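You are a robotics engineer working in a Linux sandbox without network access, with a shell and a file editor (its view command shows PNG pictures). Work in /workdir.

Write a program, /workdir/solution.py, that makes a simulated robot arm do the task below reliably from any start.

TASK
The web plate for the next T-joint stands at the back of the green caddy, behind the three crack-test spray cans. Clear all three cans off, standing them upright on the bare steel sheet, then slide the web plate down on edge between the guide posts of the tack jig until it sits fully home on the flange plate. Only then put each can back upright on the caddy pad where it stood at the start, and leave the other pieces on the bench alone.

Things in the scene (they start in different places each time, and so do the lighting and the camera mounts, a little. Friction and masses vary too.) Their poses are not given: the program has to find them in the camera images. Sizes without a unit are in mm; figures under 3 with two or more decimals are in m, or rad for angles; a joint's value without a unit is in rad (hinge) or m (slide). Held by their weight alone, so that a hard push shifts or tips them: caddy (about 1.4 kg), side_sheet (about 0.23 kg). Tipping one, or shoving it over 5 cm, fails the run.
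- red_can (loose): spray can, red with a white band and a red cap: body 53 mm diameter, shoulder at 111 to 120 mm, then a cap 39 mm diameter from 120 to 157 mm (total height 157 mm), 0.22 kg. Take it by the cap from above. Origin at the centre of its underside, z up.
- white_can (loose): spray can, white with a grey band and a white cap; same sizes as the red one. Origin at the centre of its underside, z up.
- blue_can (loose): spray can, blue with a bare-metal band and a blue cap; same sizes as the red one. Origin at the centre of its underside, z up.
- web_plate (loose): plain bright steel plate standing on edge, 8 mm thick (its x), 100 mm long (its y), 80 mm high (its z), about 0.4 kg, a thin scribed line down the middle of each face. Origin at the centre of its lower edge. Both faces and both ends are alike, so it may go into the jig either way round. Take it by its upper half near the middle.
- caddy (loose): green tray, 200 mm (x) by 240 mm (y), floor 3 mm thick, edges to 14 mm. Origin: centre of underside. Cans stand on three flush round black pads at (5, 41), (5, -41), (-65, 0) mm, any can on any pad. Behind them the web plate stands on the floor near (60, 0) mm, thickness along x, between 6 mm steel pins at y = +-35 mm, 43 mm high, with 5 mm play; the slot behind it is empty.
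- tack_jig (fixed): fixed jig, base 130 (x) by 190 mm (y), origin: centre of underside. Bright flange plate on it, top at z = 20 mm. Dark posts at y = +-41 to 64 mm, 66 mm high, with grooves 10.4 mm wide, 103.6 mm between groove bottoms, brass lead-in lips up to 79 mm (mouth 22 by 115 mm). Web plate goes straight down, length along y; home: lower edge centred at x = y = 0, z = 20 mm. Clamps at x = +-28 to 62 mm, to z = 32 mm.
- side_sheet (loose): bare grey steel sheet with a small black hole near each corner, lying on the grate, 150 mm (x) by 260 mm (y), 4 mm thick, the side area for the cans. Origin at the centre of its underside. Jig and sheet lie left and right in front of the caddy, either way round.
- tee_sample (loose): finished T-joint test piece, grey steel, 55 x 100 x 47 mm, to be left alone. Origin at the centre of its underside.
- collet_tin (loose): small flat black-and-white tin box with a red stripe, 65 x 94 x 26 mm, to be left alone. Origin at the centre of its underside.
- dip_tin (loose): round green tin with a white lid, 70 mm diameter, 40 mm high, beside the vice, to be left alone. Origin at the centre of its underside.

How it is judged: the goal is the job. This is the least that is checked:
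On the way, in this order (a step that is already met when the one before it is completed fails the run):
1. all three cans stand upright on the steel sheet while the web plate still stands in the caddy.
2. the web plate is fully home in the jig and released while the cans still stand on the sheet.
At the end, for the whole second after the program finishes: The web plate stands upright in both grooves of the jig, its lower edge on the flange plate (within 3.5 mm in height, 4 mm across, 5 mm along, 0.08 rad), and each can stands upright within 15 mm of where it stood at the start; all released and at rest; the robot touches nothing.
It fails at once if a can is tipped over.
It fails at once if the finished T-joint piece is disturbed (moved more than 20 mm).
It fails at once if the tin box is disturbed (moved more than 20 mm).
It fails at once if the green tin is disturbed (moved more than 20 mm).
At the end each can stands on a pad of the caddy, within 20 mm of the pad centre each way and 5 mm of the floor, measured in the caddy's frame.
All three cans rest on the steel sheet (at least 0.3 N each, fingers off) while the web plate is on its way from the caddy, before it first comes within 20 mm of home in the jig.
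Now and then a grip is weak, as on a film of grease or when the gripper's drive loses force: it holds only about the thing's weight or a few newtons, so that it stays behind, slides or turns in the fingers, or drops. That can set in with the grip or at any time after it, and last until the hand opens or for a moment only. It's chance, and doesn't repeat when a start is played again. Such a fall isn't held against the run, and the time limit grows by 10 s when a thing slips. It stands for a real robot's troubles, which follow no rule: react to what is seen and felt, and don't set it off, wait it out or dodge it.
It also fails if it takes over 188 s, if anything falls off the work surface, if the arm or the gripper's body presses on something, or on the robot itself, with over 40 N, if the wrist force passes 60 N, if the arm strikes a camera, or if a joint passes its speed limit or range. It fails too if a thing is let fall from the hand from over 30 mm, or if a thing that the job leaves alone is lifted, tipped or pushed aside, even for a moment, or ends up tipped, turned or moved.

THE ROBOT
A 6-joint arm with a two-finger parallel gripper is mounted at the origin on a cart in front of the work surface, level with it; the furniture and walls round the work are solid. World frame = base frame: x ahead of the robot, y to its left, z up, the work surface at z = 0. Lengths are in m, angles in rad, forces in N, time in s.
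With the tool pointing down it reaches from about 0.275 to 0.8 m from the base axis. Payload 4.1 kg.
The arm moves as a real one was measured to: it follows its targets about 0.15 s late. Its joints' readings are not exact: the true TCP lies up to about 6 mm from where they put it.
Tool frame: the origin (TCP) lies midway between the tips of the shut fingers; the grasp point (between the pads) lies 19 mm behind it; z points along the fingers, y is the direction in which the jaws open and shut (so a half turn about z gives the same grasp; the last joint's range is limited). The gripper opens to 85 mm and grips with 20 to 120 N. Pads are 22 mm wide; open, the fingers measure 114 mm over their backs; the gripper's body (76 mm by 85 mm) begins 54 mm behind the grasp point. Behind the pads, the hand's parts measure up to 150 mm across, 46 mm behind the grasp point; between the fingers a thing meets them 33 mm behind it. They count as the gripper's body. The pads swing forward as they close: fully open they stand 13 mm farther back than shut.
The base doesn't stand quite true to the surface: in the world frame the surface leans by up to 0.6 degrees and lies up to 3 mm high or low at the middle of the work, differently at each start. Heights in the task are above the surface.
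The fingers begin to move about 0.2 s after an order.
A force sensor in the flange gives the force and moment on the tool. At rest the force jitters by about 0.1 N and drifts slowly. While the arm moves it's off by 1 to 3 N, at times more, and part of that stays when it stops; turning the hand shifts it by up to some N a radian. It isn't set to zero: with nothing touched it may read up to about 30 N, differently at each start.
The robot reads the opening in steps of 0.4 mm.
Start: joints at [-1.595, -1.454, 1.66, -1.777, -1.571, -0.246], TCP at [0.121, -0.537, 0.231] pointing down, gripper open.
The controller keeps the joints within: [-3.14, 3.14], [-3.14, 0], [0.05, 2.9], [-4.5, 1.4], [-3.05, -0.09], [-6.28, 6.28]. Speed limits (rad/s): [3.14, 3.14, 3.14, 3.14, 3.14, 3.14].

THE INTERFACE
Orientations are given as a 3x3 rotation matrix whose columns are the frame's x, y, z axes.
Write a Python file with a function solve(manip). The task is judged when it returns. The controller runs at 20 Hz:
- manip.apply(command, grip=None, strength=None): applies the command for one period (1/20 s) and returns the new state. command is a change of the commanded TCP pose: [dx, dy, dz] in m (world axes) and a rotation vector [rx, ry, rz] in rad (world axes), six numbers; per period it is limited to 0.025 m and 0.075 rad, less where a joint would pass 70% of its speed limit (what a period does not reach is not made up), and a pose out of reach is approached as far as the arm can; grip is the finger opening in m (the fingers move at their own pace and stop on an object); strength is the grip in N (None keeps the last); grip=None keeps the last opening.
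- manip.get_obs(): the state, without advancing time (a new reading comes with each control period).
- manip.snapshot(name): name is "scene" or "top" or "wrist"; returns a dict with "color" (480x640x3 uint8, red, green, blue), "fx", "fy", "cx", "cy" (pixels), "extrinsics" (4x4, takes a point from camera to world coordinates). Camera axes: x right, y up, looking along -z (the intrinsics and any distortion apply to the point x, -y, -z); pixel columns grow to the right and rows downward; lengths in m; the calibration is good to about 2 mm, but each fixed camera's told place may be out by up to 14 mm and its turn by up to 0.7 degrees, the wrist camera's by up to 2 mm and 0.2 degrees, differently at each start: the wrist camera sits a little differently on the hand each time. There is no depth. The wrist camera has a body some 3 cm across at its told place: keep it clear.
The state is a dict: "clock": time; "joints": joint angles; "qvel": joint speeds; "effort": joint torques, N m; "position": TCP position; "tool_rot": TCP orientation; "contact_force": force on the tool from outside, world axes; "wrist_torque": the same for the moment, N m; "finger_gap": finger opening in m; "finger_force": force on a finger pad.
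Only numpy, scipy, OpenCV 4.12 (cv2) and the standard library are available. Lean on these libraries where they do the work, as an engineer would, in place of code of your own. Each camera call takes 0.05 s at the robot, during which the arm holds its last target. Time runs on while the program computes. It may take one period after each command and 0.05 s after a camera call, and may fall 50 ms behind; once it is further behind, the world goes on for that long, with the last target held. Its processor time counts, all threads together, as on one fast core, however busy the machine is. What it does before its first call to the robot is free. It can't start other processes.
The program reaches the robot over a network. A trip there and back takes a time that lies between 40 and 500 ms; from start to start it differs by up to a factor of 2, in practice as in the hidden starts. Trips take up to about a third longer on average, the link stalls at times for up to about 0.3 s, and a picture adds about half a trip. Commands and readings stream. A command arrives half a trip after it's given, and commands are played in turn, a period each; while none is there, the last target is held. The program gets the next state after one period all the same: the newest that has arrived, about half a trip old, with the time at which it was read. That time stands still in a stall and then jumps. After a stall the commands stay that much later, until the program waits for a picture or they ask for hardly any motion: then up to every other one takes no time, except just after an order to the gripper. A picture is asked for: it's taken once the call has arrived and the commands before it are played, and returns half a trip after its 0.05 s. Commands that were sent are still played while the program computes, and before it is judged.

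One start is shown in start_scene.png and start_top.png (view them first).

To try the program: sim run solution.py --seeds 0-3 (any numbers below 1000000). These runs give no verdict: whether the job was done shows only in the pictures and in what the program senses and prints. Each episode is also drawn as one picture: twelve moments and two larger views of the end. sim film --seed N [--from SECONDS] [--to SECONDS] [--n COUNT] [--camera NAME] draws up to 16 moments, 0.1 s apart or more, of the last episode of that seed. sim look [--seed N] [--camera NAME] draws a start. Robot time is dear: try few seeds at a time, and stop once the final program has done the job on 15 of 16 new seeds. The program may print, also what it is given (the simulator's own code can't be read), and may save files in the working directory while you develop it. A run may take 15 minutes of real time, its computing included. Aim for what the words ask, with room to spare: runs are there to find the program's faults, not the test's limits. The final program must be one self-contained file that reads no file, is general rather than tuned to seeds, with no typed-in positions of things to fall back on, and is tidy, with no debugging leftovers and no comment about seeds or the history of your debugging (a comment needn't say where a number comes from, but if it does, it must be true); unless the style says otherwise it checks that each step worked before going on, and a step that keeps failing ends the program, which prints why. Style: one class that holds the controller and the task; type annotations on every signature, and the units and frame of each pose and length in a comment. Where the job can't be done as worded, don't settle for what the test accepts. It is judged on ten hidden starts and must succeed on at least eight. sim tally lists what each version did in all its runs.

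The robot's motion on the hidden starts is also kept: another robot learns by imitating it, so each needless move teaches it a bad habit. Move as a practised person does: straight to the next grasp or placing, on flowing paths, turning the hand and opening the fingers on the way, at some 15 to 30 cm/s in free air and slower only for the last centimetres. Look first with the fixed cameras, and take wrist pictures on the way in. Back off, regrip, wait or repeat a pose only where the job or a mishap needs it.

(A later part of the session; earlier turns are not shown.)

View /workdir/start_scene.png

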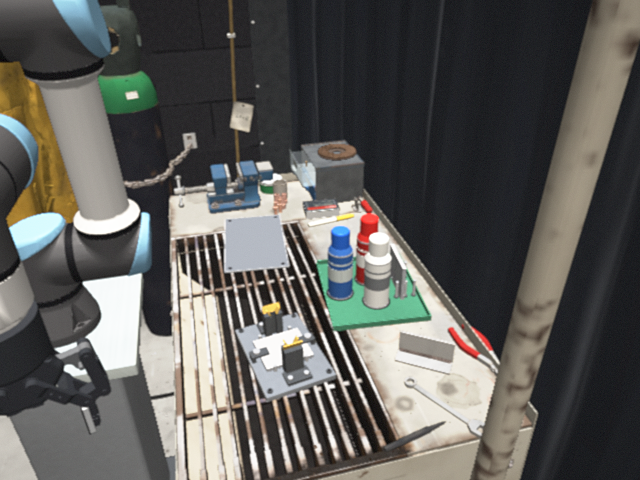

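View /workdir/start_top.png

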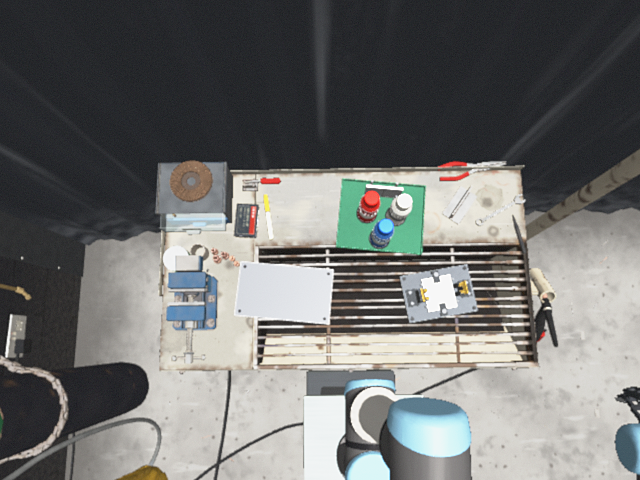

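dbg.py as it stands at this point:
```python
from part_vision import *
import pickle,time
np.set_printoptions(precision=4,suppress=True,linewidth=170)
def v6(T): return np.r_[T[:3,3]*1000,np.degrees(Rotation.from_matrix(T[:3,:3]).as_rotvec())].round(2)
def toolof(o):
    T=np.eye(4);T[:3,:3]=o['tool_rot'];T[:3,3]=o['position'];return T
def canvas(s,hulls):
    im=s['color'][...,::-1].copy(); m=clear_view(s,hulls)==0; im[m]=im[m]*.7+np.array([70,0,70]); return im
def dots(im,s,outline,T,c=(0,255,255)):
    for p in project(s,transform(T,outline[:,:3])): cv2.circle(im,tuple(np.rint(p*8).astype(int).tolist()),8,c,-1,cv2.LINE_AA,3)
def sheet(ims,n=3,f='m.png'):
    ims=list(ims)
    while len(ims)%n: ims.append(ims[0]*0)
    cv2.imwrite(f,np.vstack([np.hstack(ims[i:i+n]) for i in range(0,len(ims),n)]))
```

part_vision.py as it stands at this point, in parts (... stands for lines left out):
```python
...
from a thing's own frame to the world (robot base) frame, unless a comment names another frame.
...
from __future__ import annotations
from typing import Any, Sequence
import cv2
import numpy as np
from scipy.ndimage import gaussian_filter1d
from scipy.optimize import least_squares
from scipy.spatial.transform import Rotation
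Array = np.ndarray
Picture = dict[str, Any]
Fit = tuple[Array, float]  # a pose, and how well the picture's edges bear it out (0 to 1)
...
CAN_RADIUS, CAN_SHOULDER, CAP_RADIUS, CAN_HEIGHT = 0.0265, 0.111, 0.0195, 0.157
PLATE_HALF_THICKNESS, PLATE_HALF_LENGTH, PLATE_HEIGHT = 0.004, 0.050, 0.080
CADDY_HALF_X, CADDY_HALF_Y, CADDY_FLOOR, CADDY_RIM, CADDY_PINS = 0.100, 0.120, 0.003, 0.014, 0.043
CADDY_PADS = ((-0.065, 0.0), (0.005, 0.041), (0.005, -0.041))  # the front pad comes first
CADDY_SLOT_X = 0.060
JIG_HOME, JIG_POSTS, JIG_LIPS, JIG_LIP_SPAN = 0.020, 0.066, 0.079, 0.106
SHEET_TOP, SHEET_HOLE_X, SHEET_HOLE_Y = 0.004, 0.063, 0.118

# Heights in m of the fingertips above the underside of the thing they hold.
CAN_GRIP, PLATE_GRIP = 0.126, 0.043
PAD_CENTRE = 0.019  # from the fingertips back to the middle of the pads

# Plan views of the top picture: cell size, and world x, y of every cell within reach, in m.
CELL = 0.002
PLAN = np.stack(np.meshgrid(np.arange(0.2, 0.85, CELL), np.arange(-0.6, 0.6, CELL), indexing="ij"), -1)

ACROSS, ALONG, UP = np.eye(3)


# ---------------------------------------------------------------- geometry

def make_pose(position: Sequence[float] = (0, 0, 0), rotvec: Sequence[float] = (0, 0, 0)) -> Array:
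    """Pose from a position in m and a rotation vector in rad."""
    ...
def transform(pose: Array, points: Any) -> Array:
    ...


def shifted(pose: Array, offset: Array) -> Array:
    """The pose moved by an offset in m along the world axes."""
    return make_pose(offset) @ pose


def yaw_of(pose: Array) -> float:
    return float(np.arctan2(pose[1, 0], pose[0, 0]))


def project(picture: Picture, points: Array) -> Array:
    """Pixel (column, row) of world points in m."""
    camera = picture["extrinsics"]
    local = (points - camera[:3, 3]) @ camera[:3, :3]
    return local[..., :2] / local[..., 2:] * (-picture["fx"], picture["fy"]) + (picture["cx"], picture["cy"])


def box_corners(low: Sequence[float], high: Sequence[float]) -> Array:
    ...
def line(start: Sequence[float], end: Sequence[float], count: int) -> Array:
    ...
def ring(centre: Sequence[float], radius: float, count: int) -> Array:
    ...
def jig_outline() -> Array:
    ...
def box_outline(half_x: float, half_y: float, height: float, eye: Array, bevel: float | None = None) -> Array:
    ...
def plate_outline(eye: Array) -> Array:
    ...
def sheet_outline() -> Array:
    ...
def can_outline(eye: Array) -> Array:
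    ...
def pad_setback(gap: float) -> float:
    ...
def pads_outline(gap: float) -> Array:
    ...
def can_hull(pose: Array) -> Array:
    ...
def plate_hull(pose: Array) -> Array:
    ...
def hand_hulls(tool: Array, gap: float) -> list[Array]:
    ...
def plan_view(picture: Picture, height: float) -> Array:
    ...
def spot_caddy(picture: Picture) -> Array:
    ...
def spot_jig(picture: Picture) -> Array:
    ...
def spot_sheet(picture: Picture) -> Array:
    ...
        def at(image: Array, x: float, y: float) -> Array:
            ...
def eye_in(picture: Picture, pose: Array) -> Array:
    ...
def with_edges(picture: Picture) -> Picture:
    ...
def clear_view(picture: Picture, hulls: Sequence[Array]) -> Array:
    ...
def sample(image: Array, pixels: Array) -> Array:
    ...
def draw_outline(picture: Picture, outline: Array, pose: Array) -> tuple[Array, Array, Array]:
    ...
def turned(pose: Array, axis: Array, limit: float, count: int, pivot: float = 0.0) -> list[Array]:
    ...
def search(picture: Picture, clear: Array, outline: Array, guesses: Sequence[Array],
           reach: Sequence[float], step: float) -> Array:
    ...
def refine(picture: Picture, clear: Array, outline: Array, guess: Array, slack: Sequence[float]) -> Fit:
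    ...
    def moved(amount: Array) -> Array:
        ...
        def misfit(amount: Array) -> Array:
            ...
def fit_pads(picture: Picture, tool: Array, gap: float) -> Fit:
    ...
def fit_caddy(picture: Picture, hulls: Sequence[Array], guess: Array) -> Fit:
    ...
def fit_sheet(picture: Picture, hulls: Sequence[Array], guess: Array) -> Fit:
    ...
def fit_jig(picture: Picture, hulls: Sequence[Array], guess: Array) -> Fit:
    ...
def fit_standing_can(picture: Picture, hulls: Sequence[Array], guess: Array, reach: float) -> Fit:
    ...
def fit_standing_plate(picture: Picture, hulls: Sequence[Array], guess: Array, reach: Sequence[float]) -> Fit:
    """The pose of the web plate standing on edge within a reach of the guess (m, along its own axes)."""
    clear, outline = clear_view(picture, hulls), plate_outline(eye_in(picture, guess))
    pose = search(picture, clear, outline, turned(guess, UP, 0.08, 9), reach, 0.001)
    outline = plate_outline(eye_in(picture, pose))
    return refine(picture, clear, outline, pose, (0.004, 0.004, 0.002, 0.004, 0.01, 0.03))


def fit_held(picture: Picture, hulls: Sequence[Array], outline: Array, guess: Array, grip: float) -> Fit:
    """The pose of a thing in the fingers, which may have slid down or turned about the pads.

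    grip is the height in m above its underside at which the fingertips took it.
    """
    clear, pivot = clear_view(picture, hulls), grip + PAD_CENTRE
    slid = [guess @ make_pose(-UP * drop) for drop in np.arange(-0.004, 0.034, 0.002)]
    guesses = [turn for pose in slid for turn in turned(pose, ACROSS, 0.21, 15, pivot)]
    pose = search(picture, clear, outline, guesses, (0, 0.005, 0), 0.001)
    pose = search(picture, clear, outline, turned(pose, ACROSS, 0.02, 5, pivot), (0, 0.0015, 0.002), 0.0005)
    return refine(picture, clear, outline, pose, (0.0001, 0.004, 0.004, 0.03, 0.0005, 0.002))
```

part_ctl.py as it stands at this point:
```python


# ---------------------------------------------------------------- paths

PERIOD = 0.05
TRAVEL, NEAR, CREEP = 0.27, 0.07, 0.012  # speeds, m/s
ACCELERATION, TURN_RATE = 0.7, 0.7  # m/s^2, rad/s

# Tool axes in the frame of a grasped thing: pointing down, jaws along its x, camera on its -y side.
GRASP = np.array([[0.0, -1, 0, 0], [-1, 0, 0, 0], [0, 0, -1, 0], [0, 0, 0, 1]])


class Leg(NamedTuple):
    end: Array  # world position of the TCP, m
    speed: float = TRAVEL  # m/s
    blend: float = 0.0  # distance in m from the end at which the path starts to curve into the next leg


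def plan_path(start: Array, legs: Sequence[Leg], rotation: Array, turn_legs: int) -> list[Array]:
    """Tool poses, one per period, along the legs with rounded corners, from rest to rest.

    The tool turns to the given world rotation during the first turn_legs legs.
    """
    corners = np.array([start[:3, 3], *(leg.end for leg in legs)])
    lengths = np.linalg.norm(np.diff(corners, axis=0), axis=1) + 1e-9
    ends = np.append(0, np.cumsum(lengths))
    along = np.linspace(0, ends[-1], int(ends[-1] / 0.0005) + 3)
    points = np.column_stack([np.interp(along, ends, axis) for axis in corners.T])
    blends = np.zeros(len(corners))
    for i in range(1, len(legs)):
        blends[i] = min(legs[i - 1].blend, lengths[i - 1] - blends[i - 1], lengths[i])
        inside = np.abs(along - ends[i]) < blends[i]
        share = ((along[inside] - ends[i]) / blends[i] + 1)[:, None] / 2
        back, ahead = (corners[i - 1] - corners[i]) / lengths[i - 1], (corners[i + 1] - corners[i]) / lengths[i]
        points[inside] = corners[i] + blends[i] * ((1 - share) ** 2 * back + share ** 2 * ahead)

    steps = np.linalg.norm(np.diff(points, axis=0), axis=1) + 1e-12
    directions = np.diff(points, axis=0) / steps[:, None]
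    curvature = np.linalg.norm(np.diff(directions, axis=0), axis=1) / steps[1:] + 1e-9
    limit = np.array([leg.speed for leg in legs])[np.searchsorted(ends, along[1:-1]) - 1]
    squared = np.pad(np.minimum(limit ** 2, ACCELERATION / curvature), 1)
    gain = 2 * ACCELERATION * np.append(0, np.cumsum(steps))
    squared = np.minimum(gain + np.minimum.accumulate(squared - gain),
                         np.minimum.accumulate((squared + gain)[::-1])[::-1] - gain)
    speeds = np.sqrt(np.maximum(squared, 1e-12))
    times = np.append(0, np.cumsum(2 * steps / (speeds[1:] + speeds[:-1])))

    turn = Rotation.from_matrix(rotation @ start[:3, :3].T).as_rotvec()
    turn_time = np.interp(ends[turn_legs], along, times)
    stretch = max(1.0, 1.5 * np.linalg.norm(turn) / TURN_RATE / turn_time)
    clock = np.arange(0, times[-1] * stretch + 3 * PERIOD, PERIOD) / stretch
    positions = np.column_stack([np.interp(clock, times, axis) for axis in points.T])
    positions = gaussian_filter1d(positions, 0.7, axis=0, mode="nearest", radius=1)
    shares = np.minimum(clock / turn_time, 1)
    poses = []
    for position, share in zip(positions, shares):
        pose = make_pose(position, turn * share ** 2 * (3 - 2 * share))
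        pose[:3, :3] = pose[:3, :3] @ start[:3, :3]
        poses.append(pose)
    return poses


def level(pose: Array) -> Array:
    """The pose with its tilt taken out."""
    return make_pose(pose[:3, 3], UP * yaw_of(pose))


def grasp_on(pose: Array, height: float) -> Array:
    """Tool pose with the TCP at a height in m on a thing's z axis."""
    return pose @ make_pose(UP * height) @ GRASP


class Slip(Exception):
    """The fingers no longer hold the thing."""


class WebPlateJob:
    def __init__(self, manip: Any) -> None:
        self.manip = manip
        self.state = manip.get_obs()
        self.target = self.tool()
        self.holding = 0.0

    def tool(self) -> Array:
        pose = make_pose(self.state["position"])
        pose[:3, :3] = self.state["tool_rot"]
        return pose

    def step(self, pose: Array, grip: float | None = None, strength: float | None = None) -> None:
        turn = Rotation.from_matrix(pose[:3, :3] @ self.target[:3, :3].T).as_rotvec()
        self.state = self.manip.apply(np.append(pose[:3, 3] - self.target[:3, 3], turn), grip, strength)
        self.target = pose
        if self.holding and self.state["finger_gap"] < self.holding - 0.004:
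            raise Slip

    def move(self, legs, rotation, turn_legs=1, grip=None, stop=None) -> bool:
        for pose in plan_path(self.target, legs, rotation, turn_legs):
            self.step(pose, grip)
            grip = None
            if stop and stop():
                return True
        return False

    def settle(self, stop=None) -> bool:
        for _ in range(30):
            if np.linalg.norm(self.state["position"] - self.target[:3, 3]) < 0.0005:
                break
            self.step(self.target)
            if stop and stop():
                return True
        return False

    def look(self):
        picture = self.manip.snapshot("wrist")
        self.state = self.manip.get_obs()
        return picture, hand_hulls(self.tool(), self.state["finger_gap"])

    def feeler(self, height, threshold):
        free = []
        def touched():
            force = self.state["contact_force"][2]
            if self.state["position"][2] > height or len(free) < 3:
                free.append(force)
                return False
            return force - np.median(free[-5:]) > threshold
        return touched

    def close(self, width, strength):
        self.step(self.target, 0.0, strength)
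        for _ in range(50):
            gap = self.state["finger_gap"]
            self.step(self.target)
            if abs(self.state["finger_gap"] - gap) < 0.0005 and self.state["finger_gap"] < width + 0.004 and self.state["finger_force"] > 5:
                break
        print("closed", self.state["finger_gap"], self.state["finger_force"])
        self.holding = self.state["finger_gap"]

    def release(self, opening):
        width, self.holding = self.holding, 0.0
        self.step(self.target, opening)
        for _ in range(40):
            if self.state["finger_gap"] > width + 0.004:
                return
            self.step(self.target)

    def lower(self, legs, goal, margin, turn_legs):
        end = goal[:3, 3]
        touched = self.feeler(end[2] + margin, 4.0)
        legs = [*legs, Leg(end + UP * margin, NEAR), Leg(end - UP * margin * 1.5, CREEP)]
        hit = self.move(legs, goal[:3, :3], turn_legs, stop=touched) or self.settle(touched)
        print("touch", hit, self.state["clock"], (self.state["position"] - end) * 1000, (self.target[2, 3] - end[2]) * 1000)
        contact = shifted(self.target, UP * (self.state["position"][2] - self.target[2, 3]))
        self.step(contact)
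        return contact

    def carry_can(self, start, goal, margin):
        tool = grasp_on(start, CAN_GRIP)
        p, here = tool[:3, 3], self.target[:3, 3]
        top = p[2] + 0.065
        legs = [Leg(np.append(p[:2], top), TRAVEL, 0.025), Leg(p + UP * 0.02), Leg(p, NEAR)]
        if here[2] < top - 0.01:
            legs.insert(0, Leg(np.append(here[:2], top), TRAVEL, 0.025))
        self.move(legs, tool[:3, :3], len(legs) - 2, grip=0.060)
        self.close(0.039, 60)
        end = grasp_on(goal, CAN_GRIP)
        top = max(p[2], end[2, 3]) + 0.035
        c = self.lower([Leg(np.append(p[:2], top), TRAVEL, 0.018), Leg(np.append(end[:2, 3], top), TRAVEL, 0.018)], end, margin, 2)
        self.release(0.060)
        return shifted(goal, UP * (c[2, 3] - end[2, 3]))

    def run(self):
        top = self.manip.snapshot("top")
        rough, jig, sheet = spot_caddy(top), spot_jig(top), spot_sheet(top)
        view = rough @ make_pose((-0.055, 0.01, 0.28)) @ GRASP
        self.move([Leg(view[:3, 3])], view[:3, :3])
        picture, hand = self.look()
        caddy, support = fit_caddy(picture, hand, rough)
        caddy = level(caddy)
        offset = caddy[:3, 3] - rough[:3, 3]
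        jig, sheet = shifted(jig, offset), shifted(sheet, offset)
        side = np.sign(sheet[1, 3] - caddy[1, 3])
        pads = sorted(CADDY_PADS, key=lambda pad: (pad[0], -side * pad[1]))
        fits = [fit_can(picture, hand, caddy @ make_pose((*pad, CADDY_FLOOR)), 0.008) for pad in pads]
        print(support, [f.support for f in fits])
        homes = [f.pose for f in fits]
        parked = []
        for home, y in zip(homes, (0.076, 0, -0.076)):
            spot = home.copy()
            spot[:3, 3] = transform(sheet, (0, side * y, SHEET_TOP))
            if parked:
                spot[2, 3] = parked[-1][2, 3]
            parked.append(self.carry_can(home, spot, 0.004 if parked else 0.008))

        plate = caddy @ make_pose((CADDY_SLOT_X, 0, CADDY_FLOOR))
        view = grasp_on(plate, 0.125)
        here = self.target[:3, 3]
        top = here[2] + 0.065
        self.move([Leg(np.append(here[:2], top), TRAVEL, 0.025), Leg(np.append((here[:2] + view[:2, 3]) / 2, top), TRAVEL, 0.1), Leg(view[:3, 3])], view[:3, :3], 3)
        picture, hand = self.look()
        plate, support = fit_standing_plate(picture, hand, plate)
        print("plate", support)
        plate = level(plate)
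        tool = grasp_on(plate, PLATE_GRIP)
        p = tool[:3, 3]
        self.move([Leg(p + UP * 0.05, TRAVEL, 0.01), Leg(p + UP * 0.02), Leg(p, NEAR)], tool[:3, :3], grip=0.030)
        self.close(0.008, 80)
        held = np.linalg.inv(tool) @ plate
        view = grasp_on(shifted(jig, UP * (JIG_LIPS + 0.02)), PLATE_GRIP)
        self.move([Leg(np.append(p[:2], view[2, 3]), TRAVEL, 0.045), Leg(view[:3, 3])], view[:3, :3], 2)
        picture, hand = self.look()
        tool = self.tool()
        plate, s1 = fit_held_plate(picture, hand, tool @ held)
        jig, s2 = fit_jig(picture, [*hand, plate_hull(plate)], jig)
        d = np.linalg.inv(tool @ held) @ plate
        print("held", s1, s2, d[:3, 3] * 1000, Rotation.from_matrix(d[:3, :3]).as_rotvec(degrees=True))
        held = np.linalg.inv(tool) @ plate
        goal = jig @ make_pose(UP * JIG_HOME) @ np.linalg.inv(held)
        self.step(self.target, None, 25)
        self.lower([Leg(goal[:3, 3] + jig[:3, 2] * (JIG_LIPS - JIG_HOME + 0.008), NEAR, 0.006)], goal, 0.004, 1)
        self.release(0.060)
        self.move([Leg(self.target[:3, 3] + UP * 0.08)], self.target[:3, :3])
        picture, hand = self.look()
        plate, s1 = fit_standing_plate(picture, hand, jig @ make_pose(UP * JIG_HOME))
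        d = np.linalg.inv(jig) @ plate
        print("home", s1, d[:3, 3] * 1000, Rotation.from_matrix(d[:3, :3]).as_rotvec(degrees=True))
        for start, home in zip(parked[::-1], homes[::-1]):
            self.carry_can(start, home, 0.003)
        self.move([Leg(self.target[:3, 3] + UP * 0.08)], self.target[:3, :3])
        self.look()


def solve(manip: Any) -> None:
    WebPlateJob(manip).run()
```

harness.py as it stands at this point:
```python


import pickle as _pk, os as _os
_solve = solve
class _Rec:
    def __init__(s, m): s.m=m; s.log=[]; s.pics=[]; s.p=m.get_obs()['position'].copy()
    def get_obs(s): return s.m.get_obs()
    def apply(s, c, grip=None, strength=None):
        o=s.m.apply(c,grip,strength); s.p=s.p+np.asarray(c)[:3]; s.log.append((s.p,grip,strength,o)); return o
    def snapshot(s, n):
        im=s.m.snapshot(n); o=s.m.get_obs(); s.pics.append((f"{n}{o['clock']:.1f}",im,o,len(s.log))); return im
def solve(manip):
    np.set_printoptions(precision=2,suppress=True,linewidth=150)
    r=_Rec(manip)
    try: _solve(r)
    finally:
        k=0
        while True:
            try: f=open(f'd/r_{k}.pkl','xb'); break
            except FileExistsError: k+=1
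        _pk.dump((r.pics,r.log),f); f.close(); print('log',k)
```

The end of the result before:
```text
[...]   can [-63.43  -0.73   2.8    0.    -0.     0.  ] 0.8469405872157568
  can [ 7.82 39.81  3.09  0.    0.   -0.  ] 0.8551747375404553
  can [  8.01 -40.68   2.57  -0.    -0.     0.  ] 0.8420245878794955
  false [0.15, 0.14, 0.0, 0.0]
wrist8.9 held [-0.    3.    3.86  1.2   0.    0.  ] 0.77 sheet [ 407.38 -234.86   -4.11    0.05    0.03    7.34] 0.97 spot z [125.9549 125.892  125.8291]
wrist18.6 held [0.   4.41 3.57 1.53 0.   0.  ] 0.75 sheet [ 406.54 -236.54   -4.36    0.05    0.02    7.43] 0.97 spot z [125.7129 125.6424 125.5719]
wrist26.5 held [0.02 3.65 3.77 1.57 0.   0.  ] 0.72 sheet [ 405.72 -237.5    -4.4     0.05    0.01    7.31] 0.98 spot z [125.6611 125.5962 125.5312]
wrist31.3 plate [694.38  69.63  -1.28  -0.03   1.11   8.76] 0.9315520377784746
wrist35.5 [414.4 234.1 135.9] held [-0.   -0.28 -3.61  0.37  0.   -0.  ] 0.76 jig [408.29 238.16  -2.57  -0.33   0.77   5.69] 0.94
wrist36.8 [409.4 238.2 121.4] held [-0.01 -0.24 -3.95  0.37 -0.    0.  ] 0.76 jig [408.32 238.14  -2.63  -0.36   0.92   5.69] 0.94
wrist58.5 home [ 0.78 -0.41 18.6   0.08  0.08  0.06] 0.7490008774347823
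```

```bash
cd /workdir; python3 - <<'E'
s=open('part_vision.py').read()
s=s.replace("CAN_GRIP, PLATE_GRIP = 0.126, 0.043","CAN_GRIP, PLATE_GRIP = 0.124, 0.043")
s=s.replace("(0 to 1)\n","(0 to 1)\nLeg = tuple[Array, float, float]  # TCP goal (world, m), speed (m/s), radius (m) of the curve into the next leg\n")
s=s.replace('''ACROSS, ALONG, UP = np.eye(3)''','''CAN_OPENING, PLATE_OPENING = 0.056, 0.030  # finger gaps on the way in, m
STRENGTH = 70.0  # N

PERIOD = 0.05  # s
TRAVEL, CARRY, NEAR, CREEP = 0.27, 0.22, 0.07, 0.010  # speeds, m/s
ACCELERATION, TURN_RATE = 0.7, 0.7  # m/s^2, rad/s
LEAD = 0.0015  # how far the target may run ahead of the last reading while feeling for contact, m
TOUCH, BUMP = 6.0, 18.0  # changes of force that mean an expected and an unexpected contact, N
SEEN = 0.5  # least support of a fit that is believed
ATTEMPTS = 4

ACROSS, ALONG, UP = np.eye(3)
# The tool in the frame of a grasped thing: pointing down, jaws along its x, camera on its -y side.
GRASP = np.array([[0.0, -1, 0, 0], [-1, 0, 0, 0], [0, 0, -1, 0], [0, 0, 0, 1]])''')
a=s.index('def yaw_of'); b=s.index('def project')
s=s[:a]+'''def level(pose: Array) -> Array:
    """The pose with its tilt taken out."""
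    return make_pose(pose[:3, 3], UP * np.arctan2(pose[1, 0], pose[0, 0]))


def grasp_on(pose: Array, height: float) -> Array:
    """Tool pose with the TCP at a height in m on a thing's z axis."""
    return pose @ make_pose(UP * height) @ GRASP


def above(pose: Array, height: float) -> Array:
    """World point in m over a pose's origin, at a world height in m."""
    return np.append(pose[:2, 3], height)


def apart(a: Array, b: Array) -> float:
    """Level distance in m between the origins of two poses."""
    return float(np.linalg.norm(a[:2, 3] - b[:2, 3]))


'''+s[b:]
s=s.replace('''def fit_held(''','''def fit_plate_in_jig(picture: Picture, hulls: Sequence[Array], jig: Array) -> Fit:
    """The pose of the web plate between the jig's posts, home or caught on the way."""
    home = jig @ make_pose(UP * JIG_HOME)
    pose, support = fit_standing_plate(picture, hulls, home, (0.002, 0.003, 0.002))
    if support > SEEN:
        return pose, support
    clear, outline = clear_view(picture, hulls), plate_outline(eye_in(picture, home))
    guesses = turned(home @ make_pose(UP * 0.03), ACROSS, 0.3, 21, PLATE_HEIGHT / 2)
    pose = search(picture, clear, outline, guesses, (0.003, 0.012, 0.03), 0.0015)
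    return refine(picture, clear, outline, pose, (0.004, 0.004, 0.004, 0.03, 0.03, 0.02))


def fit_held(''')
open('part_vision.py','w').write(s)
E
cat >> dbg.py <<'E'
def yaw_of(p): return float(np.arctan2(p[1,0],p[0,0]))
E
cat > part_ctl.py <<'E'


# ---------------------------------------------------------------- paths

def plan_path(start: Array, legs: Sequence[Leg], rotation: Array, straight: tuple[float, float]) -> list[Array]:
    """Tool poses, one per period, along the legs with rounded corners, from rest to rest.

    The tool turns to the world rotation on the way, except within straight (m) of the start and of the end.
    """
    corners = np.array([start[:3, 3], *(end for end, _, _ in legs)])
    lengths = np.linalg.norm(np.diff(corners, axis=0), axis=1) + 1e-9
    ends = np.append(0, np.cumsum(lengths))
    along = np.linspace(0, ends[-1], int(ends[-1] / 0.0005) + 3)
    points = np.column_stack([np.interp(along, ends, axis) for axis in corners.T])
    radius = 0.0
    for i in range(1, len(legs)):
        radius = max(1e-9, min(legs[i - 1][2], lengths[i - 1] - radius, lengths[i]))
        inside = np.abs(along - ends[i]) < radius
        share = ((along[inside] - ends[i]) / radius + 1)[:, None] / 2
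        back, ahead = (corners[i - 1] - corners[i]) / lengths[i - 1], (corners[i + 1] - corners[i]) / lengths[i]
        points[inside] = corners[i] + radius * ((1 - share) ** 2 * back + share ** 2 * ahead)

    # The fastest speeds that keep to each leg's limit and to the acceleration, along and across the path.
    steps = np.linalg.norm(np.diff(points, axis=0), axis=1) + 1e-12
    curvature = np.linalg.norm(np.diff(np.diff(points, axis=0) / steps[:, None], axis=0), axis=1) / steps[1:] + 1e-9
    limits = np.array([speed for _, speed, _ in legs])[np.searchsorted(ends, along[1:-1]) - 1]
    squared = np.pad(np.minimum(limits ** 2, ACCELERATION / curvature), 1)
    gain = 2 * ACCELERATION * np.append(0, np.cumsum(steps))
    squared = np.minimum(np.minimum.accumulate(squared - gain) + gain,
                         np.minimum.accumulate((squared + gain)[::-1])[::-1] - gain)
    speeds = np.sqrt(np.maximum(squared, 1e-12))
    times = np.append(0, np.cumsum(2 * steps / (speeds[1:] + speeds[:-1])))

    turn = Rotation.from_matrix(rotation @ start[:3, :3].T).as_rotvec()
    turn_start, turn_end = np.interp((straight[0], ends[-1] - straight[1]), along, times)
    if turn_end <= turn_start:
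        turn_start, turn_end = 0.0, times[-1]
    stretch = max(1.0, 1.5 * np.linalg.norm(turn) / TURN_RATE / (turn_end - turn_start))
    clock = np.arange(0, times[-1] * stretch + 2 * PERIOD, PERIOD) / stretch
    positions = np.column_stack([np.interp(clock, times, axis) for axis in points.T])
    positions = uniform_filter1d(positions, 3, axis=0, mode="nearest")
    shares = np.interp(clock, (turn_start, turn_end), (0, 1))
    orientation = shifted(start, -start[:3, 3])
    return [make_pose(position, turn * share ** 2 * (3 - 2 * share)) @ orientation
            for position, share in zip(positions, shares)]


# ---------------------------------------------------------------- controller and task

class WebPlateJob:
    """Drives the arm through the job. Every pose held here is in the world frame, in m, unless noted."""

    def __init__(self, manip: Any) -> None:
        self.manip = manip
        self.state: dict[str, Any] = manip.get_obs()
        self.target = self.tool()  # the commanded tool pose
        self.held_gap = 0.0  # finger gap in m on the thing in the hand; 0 when the hand is empty
        self.told_mount = self.true_mount = np.eye(4)  # the wrist camera in the tool frame
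        self.caddy = self.sheet = self.jig = self.plate = np.eye(4)
        self.cans: list[Array] = []  # where the cans stand now, in the order in which they leave the caddy
        self.homes: list[Array] = []  # where they stood at the start

    # ------------------------------------------------------------ arm, fingers and camera

    def tool(self) -> Array:
        """The tool's pose in the last reading."""
        pose = make_pose(self.state["position"])
        pose[:3, :3] = self.state["tool_rot"]
        return pose

    def step(self, pose: Array, gap: float | None = None) -> None:
        """Command a tool pose, and a finger gap in m if one is given, for one period."""
        turn = Rotation.from_matrix(pose[:3, :3] @ self.target[:3, :3].T).as_rotvec()
        self.state = self.manip.apply(np.append(pose[:3, 3] - self.target[:3, 3], turn), gap, STRENGTH)
        self.target = pose

    def dropped(self) -> bool:
        """Whether the fingers have closed past the thing they held."""
        return self.state["finger_gap"] < self.held_gap - 0.003

    def unload(self) -> None:
        """Take the target back to where the arm was last read to be."""
        excess = self.state["position"] - self.target[:3, 3]
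        count = int(np.linalg.norm(excess) / 0.015) + 1
        for _ in range(count):
            self.step(shifted(self.target, excess / count))

    def move(self, legs: Sequence[Leg], tool: Array, straight: tuple[float, float] = (0, 0),
             gap: float | None = None) -> bool:
        """Follow the legs, turning to the orientation of tool; stop and return False on a bump or a drop."""
        free_force = self.state["contact_force"]
        for pose in plan_path(self.target, legs, tool[:3, :3], straight):
            advance = pose[:3, 3] - self.target[:3, 3]
            self.step(pose, gap)
            gap = None
            bumped = np.linalg.norm(self.state["contact_force"] - free_force) > BUMP
            if bumped or self.dropped():
                if bumped or -advance[2] > np.linalg.norm(advance[:2]):
                    self.unload()
                else:
                    for share in (0.8, 0.6, 0.4, 0.2):
                        self.step(shifted(self.target, share * advance))
                return False
        return True

    def travel(self, tool: Array, gap: float, last: float = 0.0) -> bool:
        """Take the empty hand over the cans to a tool pose, slowly for the last m, opening to gap m."""
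        cruise = self.cruise_height()
        legs = [(tool[:3, 3] + UP * last, TRAVEL, 0.0), (tool[:3, 3], NEAR, 0.0)]
        if apart(self.target, tool) > 0.03:
            if tool[2, 3] < cruise:
                legs.insert(0, (above(tool, cruise), TRAVEL, 0.04))
            if self.target[2, 3] < cruise - 0.005:
                legs.insert(0, (above(self.target, cruise), TRAVEL, 0.04))
        return self.move(legs, tool, (0.0, 2 * last), gap)

    def cruise_height(self) -> float:
        """World height in m at which the fingertips pass well over the cans."""
        return self.caddy[2, 3] + CAN_HEIGHT + 0.035

    def feel_down(self, goal: Array, margin: float, free_force: Array) -> bool:
        """Creep down until the held thing rests on something; goal is the tool pose expected, +-margin m.

        The contact is stiff and the readings come late, so the target never gets more than LEAD ahead of them.
        """
        for _ in range(round(12 / PERIOD)):
            height = self.state["position"][2]
            if self.dropped() or height < goal[2, 3] - margin - 0.003:
                break
            if self.state["contact_force"][2] - free_force[2] > TOUCH and height < goal[2, 3] + margin + 0.001:
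                self.unload()
                return True
            if np.linalg.norm(self.state["contact_force"] - free_force) > BUMP:
                break
            self.step(shifted(self.target, -UP * np.clip(self.target[2, 3] - height + LEAD, 0, CREEP * PERIOD)))
        self.unload()
        return False

    def grip(self, width: float) -> bool:
        """Close the fingers; return whether they stopped on something of the given width in m."""
        self.step(self.target, 0.0)
        for _ in range(round(3 / PERIOD)):
            before = self.state
            self.step(self.target)
            gap = self.state["finger_gap"]
            fresh = self.state["clock"] > before["clock"] + PERIOD / 2
            if fresh and gap < width + 0.003 and abs(gap - before["finger_gap"]) < 0.0005:
                break
        self.held_gap = gap if abs(gap - width) < 0.003 else 0.0
        return self.held_gap > 0

    def let_go(self, gap: float) -> None:
        """Open the fingers to a gap in m, and go on as soon as they are clear."""
        clear, self.held_gap = min(gap - 0.002, self.state["finger_gap"] + 0.003), 0.0
        self.step(self.target, gap)
        for _ in range(round(3 / PERIOD)):
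            if self.state["finger_gap"] > clear:
                return
            self.step(self.target)
        raise RuntimeError("the fingers do not open")

    def look(self) -> tuple[Picture, Array, list[Array]]:
        """A wrist picture, the tool's pose when it was taken, and the hulls of the hand in it."""
        picture = self.manip.snapshot("wrist")
        self.state = self.manip.get_obs()
        tool = picture["extrinsics"] @ np.linalg.inv(self.told_mount)
        picture = with_edges({**picture, "extrinsics": tool @ self.true_mount})
        return picture, tool, hand_hulls(tool, self.state["finger_gap"])

    # ------------------------------------------------------------ finding things

    def calibrate_wrist_camera(self) -> None:
        """With the arm at rest, correct the camera's place along the jaws so that the pads lie about the TCP."""
        picture, tool = with_edges(self.manip.snapshot("wrist")), self.tool()
        self.told_mount = np.linalg.inv(tool) @ picture["extrinsics"]
        seen, support = fit_pads(picture, tool, self.state["finger_gap"])
        if support < SEEN:
            raise RuntimeError("the finger pads are not in the wrist picture")
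        self.true_mount = shifted(self.told_mount, -ALONG * (np.linalg.inv(tool) @ seen)[1, 3])

    def survey(self) -> None:
        """Find everything from the top, then the caddy and its cans exactly on the way to the front can."""
        top = self.manip.snapshot("top")
        self.caddy, self.jig, self.sheet = spot_caddy(top), spot_jig(top), spot_sheet(top)
        for _ in range(ATTEMPTS):
            self.travel(self.caddy_view(), self.state["finger_gap"])
            picture, _, hand = self.look()
            caddy, support = fit_caddy(picture, hand, self.caddy)
            if support < SEEN:
                continue
            error = caddy[:3, 3] - self.caddy[:3, 3]  # the top camera's, much the same across the bench
            self.caddy, self.jig, self.sheet = level(caddy), shifted(self.jig, error), shifted(self.sheet, error)
            pads = sorted(CADDY_PADS, key=lambda pad: (pad[0], -self.sheet_side() * pad[1]))
            fits = [fit_standing_can(picture, hand, level(caddy @ make_pose((*pad, CADDY_FLOOR))), 0.009)
                    for pad in pads]
            if all(support > SEEN for _, support in fits):
                self.homes = [level(pose) for pose, _ in fits]
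                self.cans = list(self.homes)
                self.plate = level(caddy @ make_pose((CADDY_SLOT_X, 0, CADDY_FLOOR)))
                return
        raise RuntimeError("the caddy with its three cans is not in the wrist picture")

    def caddy_view(self) -> Array:
        """Tool pose over the front can from which the camera sees the whole caddy."""
        return grasp_on(self.caddy @ make_pose((CADDY_PADS[0][0] + 0.01, 0.012, 0)), 0.28)

    def sheet_side(self) -> float:
        """+1 if the sheet lies to the left of the jig, else -1."""
        return float(np.sign(self.sheet[1, 3] - self.jig[1, 3]))

    def spot_on_sheet(self, index: int) -> Array:
        """Pose for a can on the sheet: in a row, filled from the far end so that no can is in the way."""
        place = transform(self.sheet, (0, self.sheet_side() * 0.074 * (1 - index), SHEET_TOP))
        return shifted(self.homes[index], place - self.homes[index][:3, 3])

    def other_cans(self, index: int) -> list[Array]:
        """Hulls of all cans but one."""
        return [can_hull(can) for i, can in enumerate(self.cans) if i != index]

    def find_can(self, index: int, where: Array) -> None:
        """Open the hand and look for a can that is no longer held, near a world point in m."""
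        self.let_go(CAN_OPENING)
        guess = shifted(self.cans[index], np.append(where[:2] - self.cans[index][:2, 3], 0))
        for aside in (0.02, 0.08, -0.04):
            self.travel(grasp_on(shifted(guess, ALONG * aside), 0.28), CAN_OPENING)
            picture, _, hand = self.look()
            can, support = fit_standing_can(picture, hand + self.other_cans(index), guess, 0.075)
            if support > SEEN:
                self.cans[index] = level(can)
                return
        raise RuntimeError("a can slipped from the fingers and does not stand upright where it fell")

    # ------------------------------------------------------------ cans

    def carry_height(self, index: int, goal: Array) -> float:
        """World height in m for a can's underside on its way: low, unless something stands in its path."""
        start, way = self.cans[index][:2, 3], goal[:2, 3] - self.cans[index][:2, 3]
        obstacles = [(can[:2, 3], CAN_RADIUS, CAN_HEIGHT) for i, can in enumerate(self.cans) if i != index]
        obstacles += [(transform(self.plate, ALONG * y)[:2], 0.012, 0.1) for y in np.linspace(-0.045, 0.045, 7)]
        obstacles += [(self.jig[:2, 3], 0.07, 0.1)]
        height = 0.038
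        for centre, radius, top in obstacles:
            nearest = start + way * np.clip((centre - start) @ way / (way @ way + 1e-9), 0, 1)
            if np.linalg.norm(centre - nearest) < radius + CAN_RADIUS + 0.006:
                height = max(height, top + 0.025)
        return max(self.cans[index][2, 3], goal[2, 3]) + height

    def fetch_can(self, index: int, goal: Array) -> bool:
        """Pick a can up and bring it just above the goal; return whether it is still in the hand."""
        if not (self.travel(grasp_on(self.cans[index], CAN_GRIP), CAN_OPENING, last=0.015)
                and self.grip(2 * CAP_RADIUS)):
            return False
        height, hover = self.carry_height(index, goal) + CAN_GRIP, grasp_on(goal, CAN_GRIP + 0.022)
        return self.move([(above(self.target, height), CARRY, 0.018), (above(hover, height), CARRY, 0.016),
                          (hover[:3, 3], CARRY, 0.0)], hover)

    def stand_can(self, index: int, to_sheet: bool) -> bool:
        """Lower the held can onto its place and let go; return whether it was felt to stand there."""
        picture, tool, hand = self.look()
        if self.dropped():
            return False
        can = tool @ np.linalg.inv(grasp_on(np.eye(4), CAN_GRIP))
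        seen, support = fit_held(picture, hand, can_outline(eye_in(picture, can)), can, CAN_GRIP)
        if support < SEEN:
            raise RuntimeError("the can in the hand cannot be made out")
        margin = 0.001
        if np.linalg.norm((seen - can)[:3, 3] / (1, 2.5, 1)) > 0.003:
            print("a can has moved in the fingers")
            can, margin = seen, 0.003
        if to_sheet:
            sheet, support = fit_sheet(picture, [*hand, can_hull(can), *self.other_cans(index)], self.sheet)
            if support < SEEN:
                raise RuntimeError("the steel sheet is not under the can")
            self.sheet, margin = sheet, margin + 0.002
        in_hand = np.linalg.inv(tool) @ can  # the can in the tool frame
        goal = (self.spot_on_sheet(index) if to_sheet else self.homes[index]) @ np.linalg.inv(in_hand)
        free_force = self.state["contact_force"]
        if not (self.move([(goal[:3, 3] + UP * margin, NEAR, 0.0)], goal) and self.feel_down(goal, margin, free_force)):
            return False
        self.cans[index] = level(self.target @ in_hand)
        self.let_go(CAN_OPENING)
        return True

    def move_can(self, index: int, to_sheet: bool) -> None:
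        """Stand a can on the sheet or back on its pad, picking it up again if it slips."""
        for _ in range(ATTEMPTS):
            goal = self.spot_on_sheet(index) if to_sheet else self.homes[index]
            if self.fetch_can(index, goal) and self.stand_can(index, to_sheet):
                return
            print("a can did not come to rest in the hand; looking for it")
            self.find_can(index, self.state["position"])
            if apart(self.cans[index], goal) < (0.010 if to_sheet else 0.005):
                return
        raise RuntimeError("a can could not be moved")

    def check_cans(self) -> None:
        """Rise clear of the caddy and see that each can stands where it stood at the start."""
        for _ in range(ATTEMPTS):
            self.travel(self.caddy_view(), CAN_OPENING)
            picture, _, hand = self.look()
            fits = [fit_standing_can(picture, hand, home, 0.024) for home in self.homes]
            if any(support < SEEN for _, support in fits):
                raise RuntimeError("a can does not stand upright on its pad")
            self.cans = [level(pose) for pose, _ in fits]
            astray = [i for i, home in enumerate(self.homes) if apart(self.cans[i], home) > 0.008]
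            if not astray:
                return
            self.move_can(astray[0], to_sheet=False)
        raise RuntimeError("a can keeps ending up off its place")

    # ------------------------------------------------------------ web plate

    def find_plate_in_caddy(self) -> bool:
        """Look at the web plate on the way down to it; return whether it stands in the caddy."""
        self.travel(grasp_on(self.plate, 0.125), PLATE_OPENING)
        picture, _, hand = self.look()
        plate, support = fit_standing_plate(picture, hand, self.plate, (0.006, 0.016, 0))
        if support > SEEN:
            self.plate = level(plate)
        return support > SEEN

    def find_plate_in_jig(self) -> bool:
        """Rise over the jig and look at the web plate; return whether it is between the posts."""
        self.travel(grasp_on(level(self.jig), self.cruise_height() - self.jig[2, 3]), CAN_OPENING)
        picture, _, hand = self.look()
        jig, support = fit_jig(picture, [*hand, plate_hull(self.jig @ make_pose(UP * JIG_HOME))], self.jig)
        if support < SEEN:
            raise RuntimeError("the jig is not in the wrist picture")
        plate, support = fit_plate_in_jig(picture, hand, jig)
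        if support > SEEN:
            self.jig, self.plate = jig, plate
        return support > SEEN

    def fetch_plate(self) -> bool:
        """Pick the web plate up and bring it above the jig; return whether it is still in the hand."""
        if not (self.travel(grasp_on(self.plate, PLATE_GRIP), PLATE_OPENING, last=0.02)
                and self.grip(2 * PLATE_HALF_THICKNESS)):
            return False
        hover = grasp_on(level(self.jig), JIG_LIPS + 0.030 + PLATE_GRIP)
        return self.move([(above(self.target, hover[2, 3]), CARRY, 0.05), (hover[:3, 3], CARRY, 0.0)],
                         hover, (CADDY_PINS + 0.015, 0.0))

    def slide_plate_in(self) -> None:
        """Line the held plate up with the grooves, both seen in one picture, and lower it onto the flange."""
        for _ in range(ATTEMPTS):
            picture, tool, hand = self.look()
            if self.dropped():
                return
            plate = tool @ np.linalg.inv(grasp_on(np.eye(4), PLATE_GRIP))
            plate, plate_support = fit_held(picture, hand, plate_outline(eye_in(picture, plate)), plate, PLATE_GRIP)
            jig, jig_support = fit_jig(picture, [*hand, plate_hull(plate)], self.jig)
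            if min(plate_support, jig_support) < SEEN:
                continue
            self.jig = jig
            goal = jig @ make_pose(UP * JIG_HOME) @ np.linalg.inv(plate) @ tool
            hover, margin, free_force = self.target, 0.003, self.state["contact_force"]
            mouth = goal[:3, 3] + jig[:3, 2] * (JIG_LIPS + 0.004 - JIG_HOME)
            if self.move([(mouth, NEAR, 0.005), (goal[:3, 3] + jig[:3, 2] * margin, NEAR, 0.0)],
                         goal, (0.0, JIG_LIPS - JIG_HOME)):
                self.feel_down(goal, margin, free_force)
            if self.dropped() or self.target[2, 3] < goal[2, 3] + JIG_POSTS - JIG_HOME - 0.015:
                return  # well inside the grooves, the plate finds its own way down
            print("the web plate caught on the jig; lifting it to look again")
            self.move([(above(self.target, hover[2, 3]), NEAR, 0.0)], self.target)
        raise RuntimeError("the web plate does not go into the grooves")

    def plate_is_home(self) -> bool:
        """Whether the web plate, as last seen, stands on the flange in both grooves."""
        offset = np.linalg.inv(self.jig @ make_pose(UP * JIG_HOME)) @ self.plate
        tilt = Rotation.from_matrix(offset[:3, :3]).magnitude()
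        return bool(np.all(np.abs(offset[:3, 3]) < (0.003, 0.004, 0.0035)) and tilt < 0.06)

    def seat_plate(self) -> None:
        """Move the web plate from the caddy to its home in the jig, taking it again if it slips."""
        found = self.find_plate_in_caddy()
        for _ in range(ATTEMPTS):
            if not found:
                raise RuntimeError("the web plate stands neither in the caddy nor in the jig")
            if self.fetch_plate():
                self.slide_plate_in()
            at_jig = apart(self.tool(), self.jig) < apart(self.tool(), self.caddy)
            self.let_go(CAN_OPENING if at_jig else PLATE_OPENING)
            found = self.find_plate_in_jig() if at_jig else self.find_plate_in_caddy()
            if found and self.plate_is_home():
                return
            print("the web plate is not home")
        raise RuntimeError("the web plate could not be seated")

    # ------------------------------------------------------------ the job

    def run(self) -> None:
        self.calibrate_wrist_camera()
        self.survey()
        for index in range(len(self.cans)):
            self.move_can(index, to_sheet=True)
        self.seat_plate()
        for index in reversed(range(len(self.cans))):
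            self.move_can(index, to_sheet=False)
        self.check_cans()


def solve(manip: Any) -> None:
    try:
        WebPlateJob(manip).run()
    except RuntimeError as reason:
        print(f"stopped: {reason}")
    else:
        print("done: the web plate is home and the cans are back on their pads")
E
sed -i 's/gaussian_filter1d/uniform_filter1d/' part_vision.py
cat > harness.py <<'E'


import pickle as _pk
_solve = solve
_notes=[]; _R=[None]
def _v6(T): return np.r_[T[:3,3]*1000,Rotation.from_matrix(T[:3,:3]).as_rotvec(degrees=True)].round(1)
def _wrap(name):
    f=globals()[name]
    def g(*a):
        r=f(*a); guess=a[3] if name=='fit_held' else a[1] if name=='fit_pads' else a[2]
        _notes.append((_R[0].get_obs()['clock'],name,len(_R[0].pics)-1,guess,r)); return r
    globals()[name]=g
for _n in [n for n in globals() if n.startswith('fit_')]: _wrap(_n)
_fd=WebPlateJob.feel_down
def _feel(self,goal,margin,ff):
    t=self.state['clock']; r=_fd(self,goal,margin,ff)
    _notes.append((self.state['clock'],'feel',r,(self.target[2,3]-goal[2,3])*1000,self.state['clock']-t,self.state['contact_force']-ff)); return r
WebPlateJob.feel_down=_feel
class _Rec:
    def __init__(s, m): s.m=m; s.log=[]; s.pics=[]; s.p=m.get_obs()['position'].copy()
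    def get_obs(s): return s.m.get_obs()
    def apply(s, c, grip=None, strength=None):
        o=s.m.apply(c,grip,strength); s.p=s.p+np.asarray(c)[:3]; s.log.append((s.p,grip,strength,o)); return o
    def snapshot(s, n):
        im=s.m.snapshot(n); o=s.m.get_obs(); s.pics.append((f"{n}{o['clock']:.1f}",im,o,len(s.log))); return im
def solve(manip):
    r=_R[0]=_Rec(manip); _notes.clear()
    try: _solve(r)
    finally:
        k=0
        while True:
            try: f=open(f'd/r_{k}.pkl','xb'); break
            except FileExistsError: k+=1
        _pk.dump((r.pics,r.log),f); f.close(); _pk.dump(_notes,open(f'd/n_{k}.pkl','wb'))
        print('log',k,'snap %.2f'%(r.pics[1][2]['clock']-r.pics[0][2]['clock']),'min support %.2f'%min(n[4][1] for n in _notes if n[1]!='feel'),'touch',*[f"{n[3]:.1f}{'' if n[2] else '!'}" for n in _notes if n[1]=='feel'])
E
cat > notes.py <<'E'
from dbg import *
import sys
for k in sys.argv[1:]:
  for n in pickle.load(open(f'd/n_{k}.pkl','rb')):
    if n[1]=='feel': print(f'{n[0]:.1f} feel',n[2],f'{n[3]:.1f} mm {n[4]:.2f} s',n[5].round(1))
    else: print(f'{n[0]:.1f}',n[1],n[2],v6(np.linalg.inv(n[3])@n[4][0]).round(1),round(n[4][1],2))
E
cat > build.sh <<'E'
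cat part_vision.py part_ctl.py > solution.py; cat solution.py harness.py > dev.py
E
sh build.sh; sim run dev.py --seeds 2-3; ls d; python3 notes.py 3 4
```

```text
seed 2: stopped at 27.50 s: the force at the wrist passed 60 N (27.5 s, 1.02 s of it while the program computed)
  peaks (forces smoothed over 0.04 s; joint_speed as a share of its limit): {'wrist_N': 61.91, 'joint_speed': 0.25}
  printed:
    log 3 snap 0.26 min support 0.68 touch 2.8 -4.1 1.9
seed 3: stopped at 26.75 s: the force at the wrist passed 60 N (26.75 s, 0.9 s of it while the program computed)
  peaks (forces smoothed over 0.04 s; joint_speed as a share of its limit): {'wrist_N': 61.96, 'joint_speed': 0.23}
  printed:
    log 4 snap 0.27 min support 0.80 touch 2.9 -1.4 2.1
seed 2 drawn, picture: /workdir/pics/film_8_2.png
seed 3 drawn, picture: /workdir/pics/film_8_3.png
2 run
n_3.pkl
n_4.pkl
p1_0.pkl
p1_1.pkl
r_0.pkl
r_1.pkl
r_2.pkl
r_3.pkl
r_4.pkl
s_0.pkl
0.2 fit_pads 0 [-0.6  0.4 -0.   0.   0.  -0. ] 0.97
4.2 fit_caddy 2 [-14.5  -5.2  -6.4   0.1   0.5  -0.5] 0.95
4.2 fit_standing_can 2 [ 2.3  0.  -0.1  0.  -0.  -0. ] 0.88
4.2 fit_standing_can 2 [ 1.1  0.1  0.3 -0.   0.   0. ] 0.87
4.2 fit_standing_can 2 [1.1 0.2 0.  0.  0.  0. ] 0.87
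8.6 fit_held 3 [-0.   2.9 -0.6  0.4 -0.   0. ] 0.85
8.7 fit_sheet 3 [-1.   5.4 -3.5  0.1  0.  -0.1] 0.98
9.8 feel True 2.8 mm 0.50 s [-3.1  0.8 13.8]
15.2 fit_held 4 [-0.   3.8 -0.6  0.2 -0.  -0. ] 0.84
15.4 fit_sheet 4 [-0.6 14.   7.   0.   0.  -0. ] 0.68
17.6 feel True -4.1 mm 1.70 s [-2.2  1.  13.6]
23.4 fit_held 5 [-0.   3.   0.1  0.1 -0.  -0. ] 0.85
23.5 fit_sheet 5 [ -1.9 -16.7  -6.5   0.    0.1  -0.1] 0.96
24.8 feel True 1.9 mm 0.65 s [-1.8 -0.2 11.9]
0.2 fit_pads 0 [ 1.   0.1 -1.   0.   0.  -0. ] 0.97
3.9 fit_caddy 2 [-6.1  8.8 -5.9  0.6  0.5 -0.5] 0.97
3.9 fit_standing_can 2 [-0.8  0.2 -0.3  0.   0.  -0. ] 0.86
3.9 fit_standing_can 2 [-0.6 -0.1  0.4 -0.   0.  -0. ] 0.87
4.0 fit_standing_can 2 [ 0.2 -1.2 -0.2  0.   0.  -0. ] 0.87
8.3 fit_held 3 [0.  2.3 1.2 1.  0.  0. ] 0.91
8.4 fit_sheet 3 [-0.7  7.5 -4.1  0.   0.  -1.3] 0.95
9.5 feel True 2.9 mm 0.50 s [-2.   0.2 10.5]
15.2 fit_held 4 [0.  2.9 1.3 0.6 0.  0. ] 0.8
15.4 fit_sheet 4 [-1.5 -6.   3.5  0.   0.  -0. ] 0.98
17.1 feel True -1.4 mm 1.26 s [-3.   1.3 12.8]
22.7 fit_held 5 [0.  2.8 2.3 1.1 0.  0. ] 0.87
22.9 fit_sheet 5 [-0.3  3.6 -3.4  0.   0.  -0. ] 0.98
24.0 feel True 2.1 mm 0.60 s [-1.7  1.2 11.8]
```

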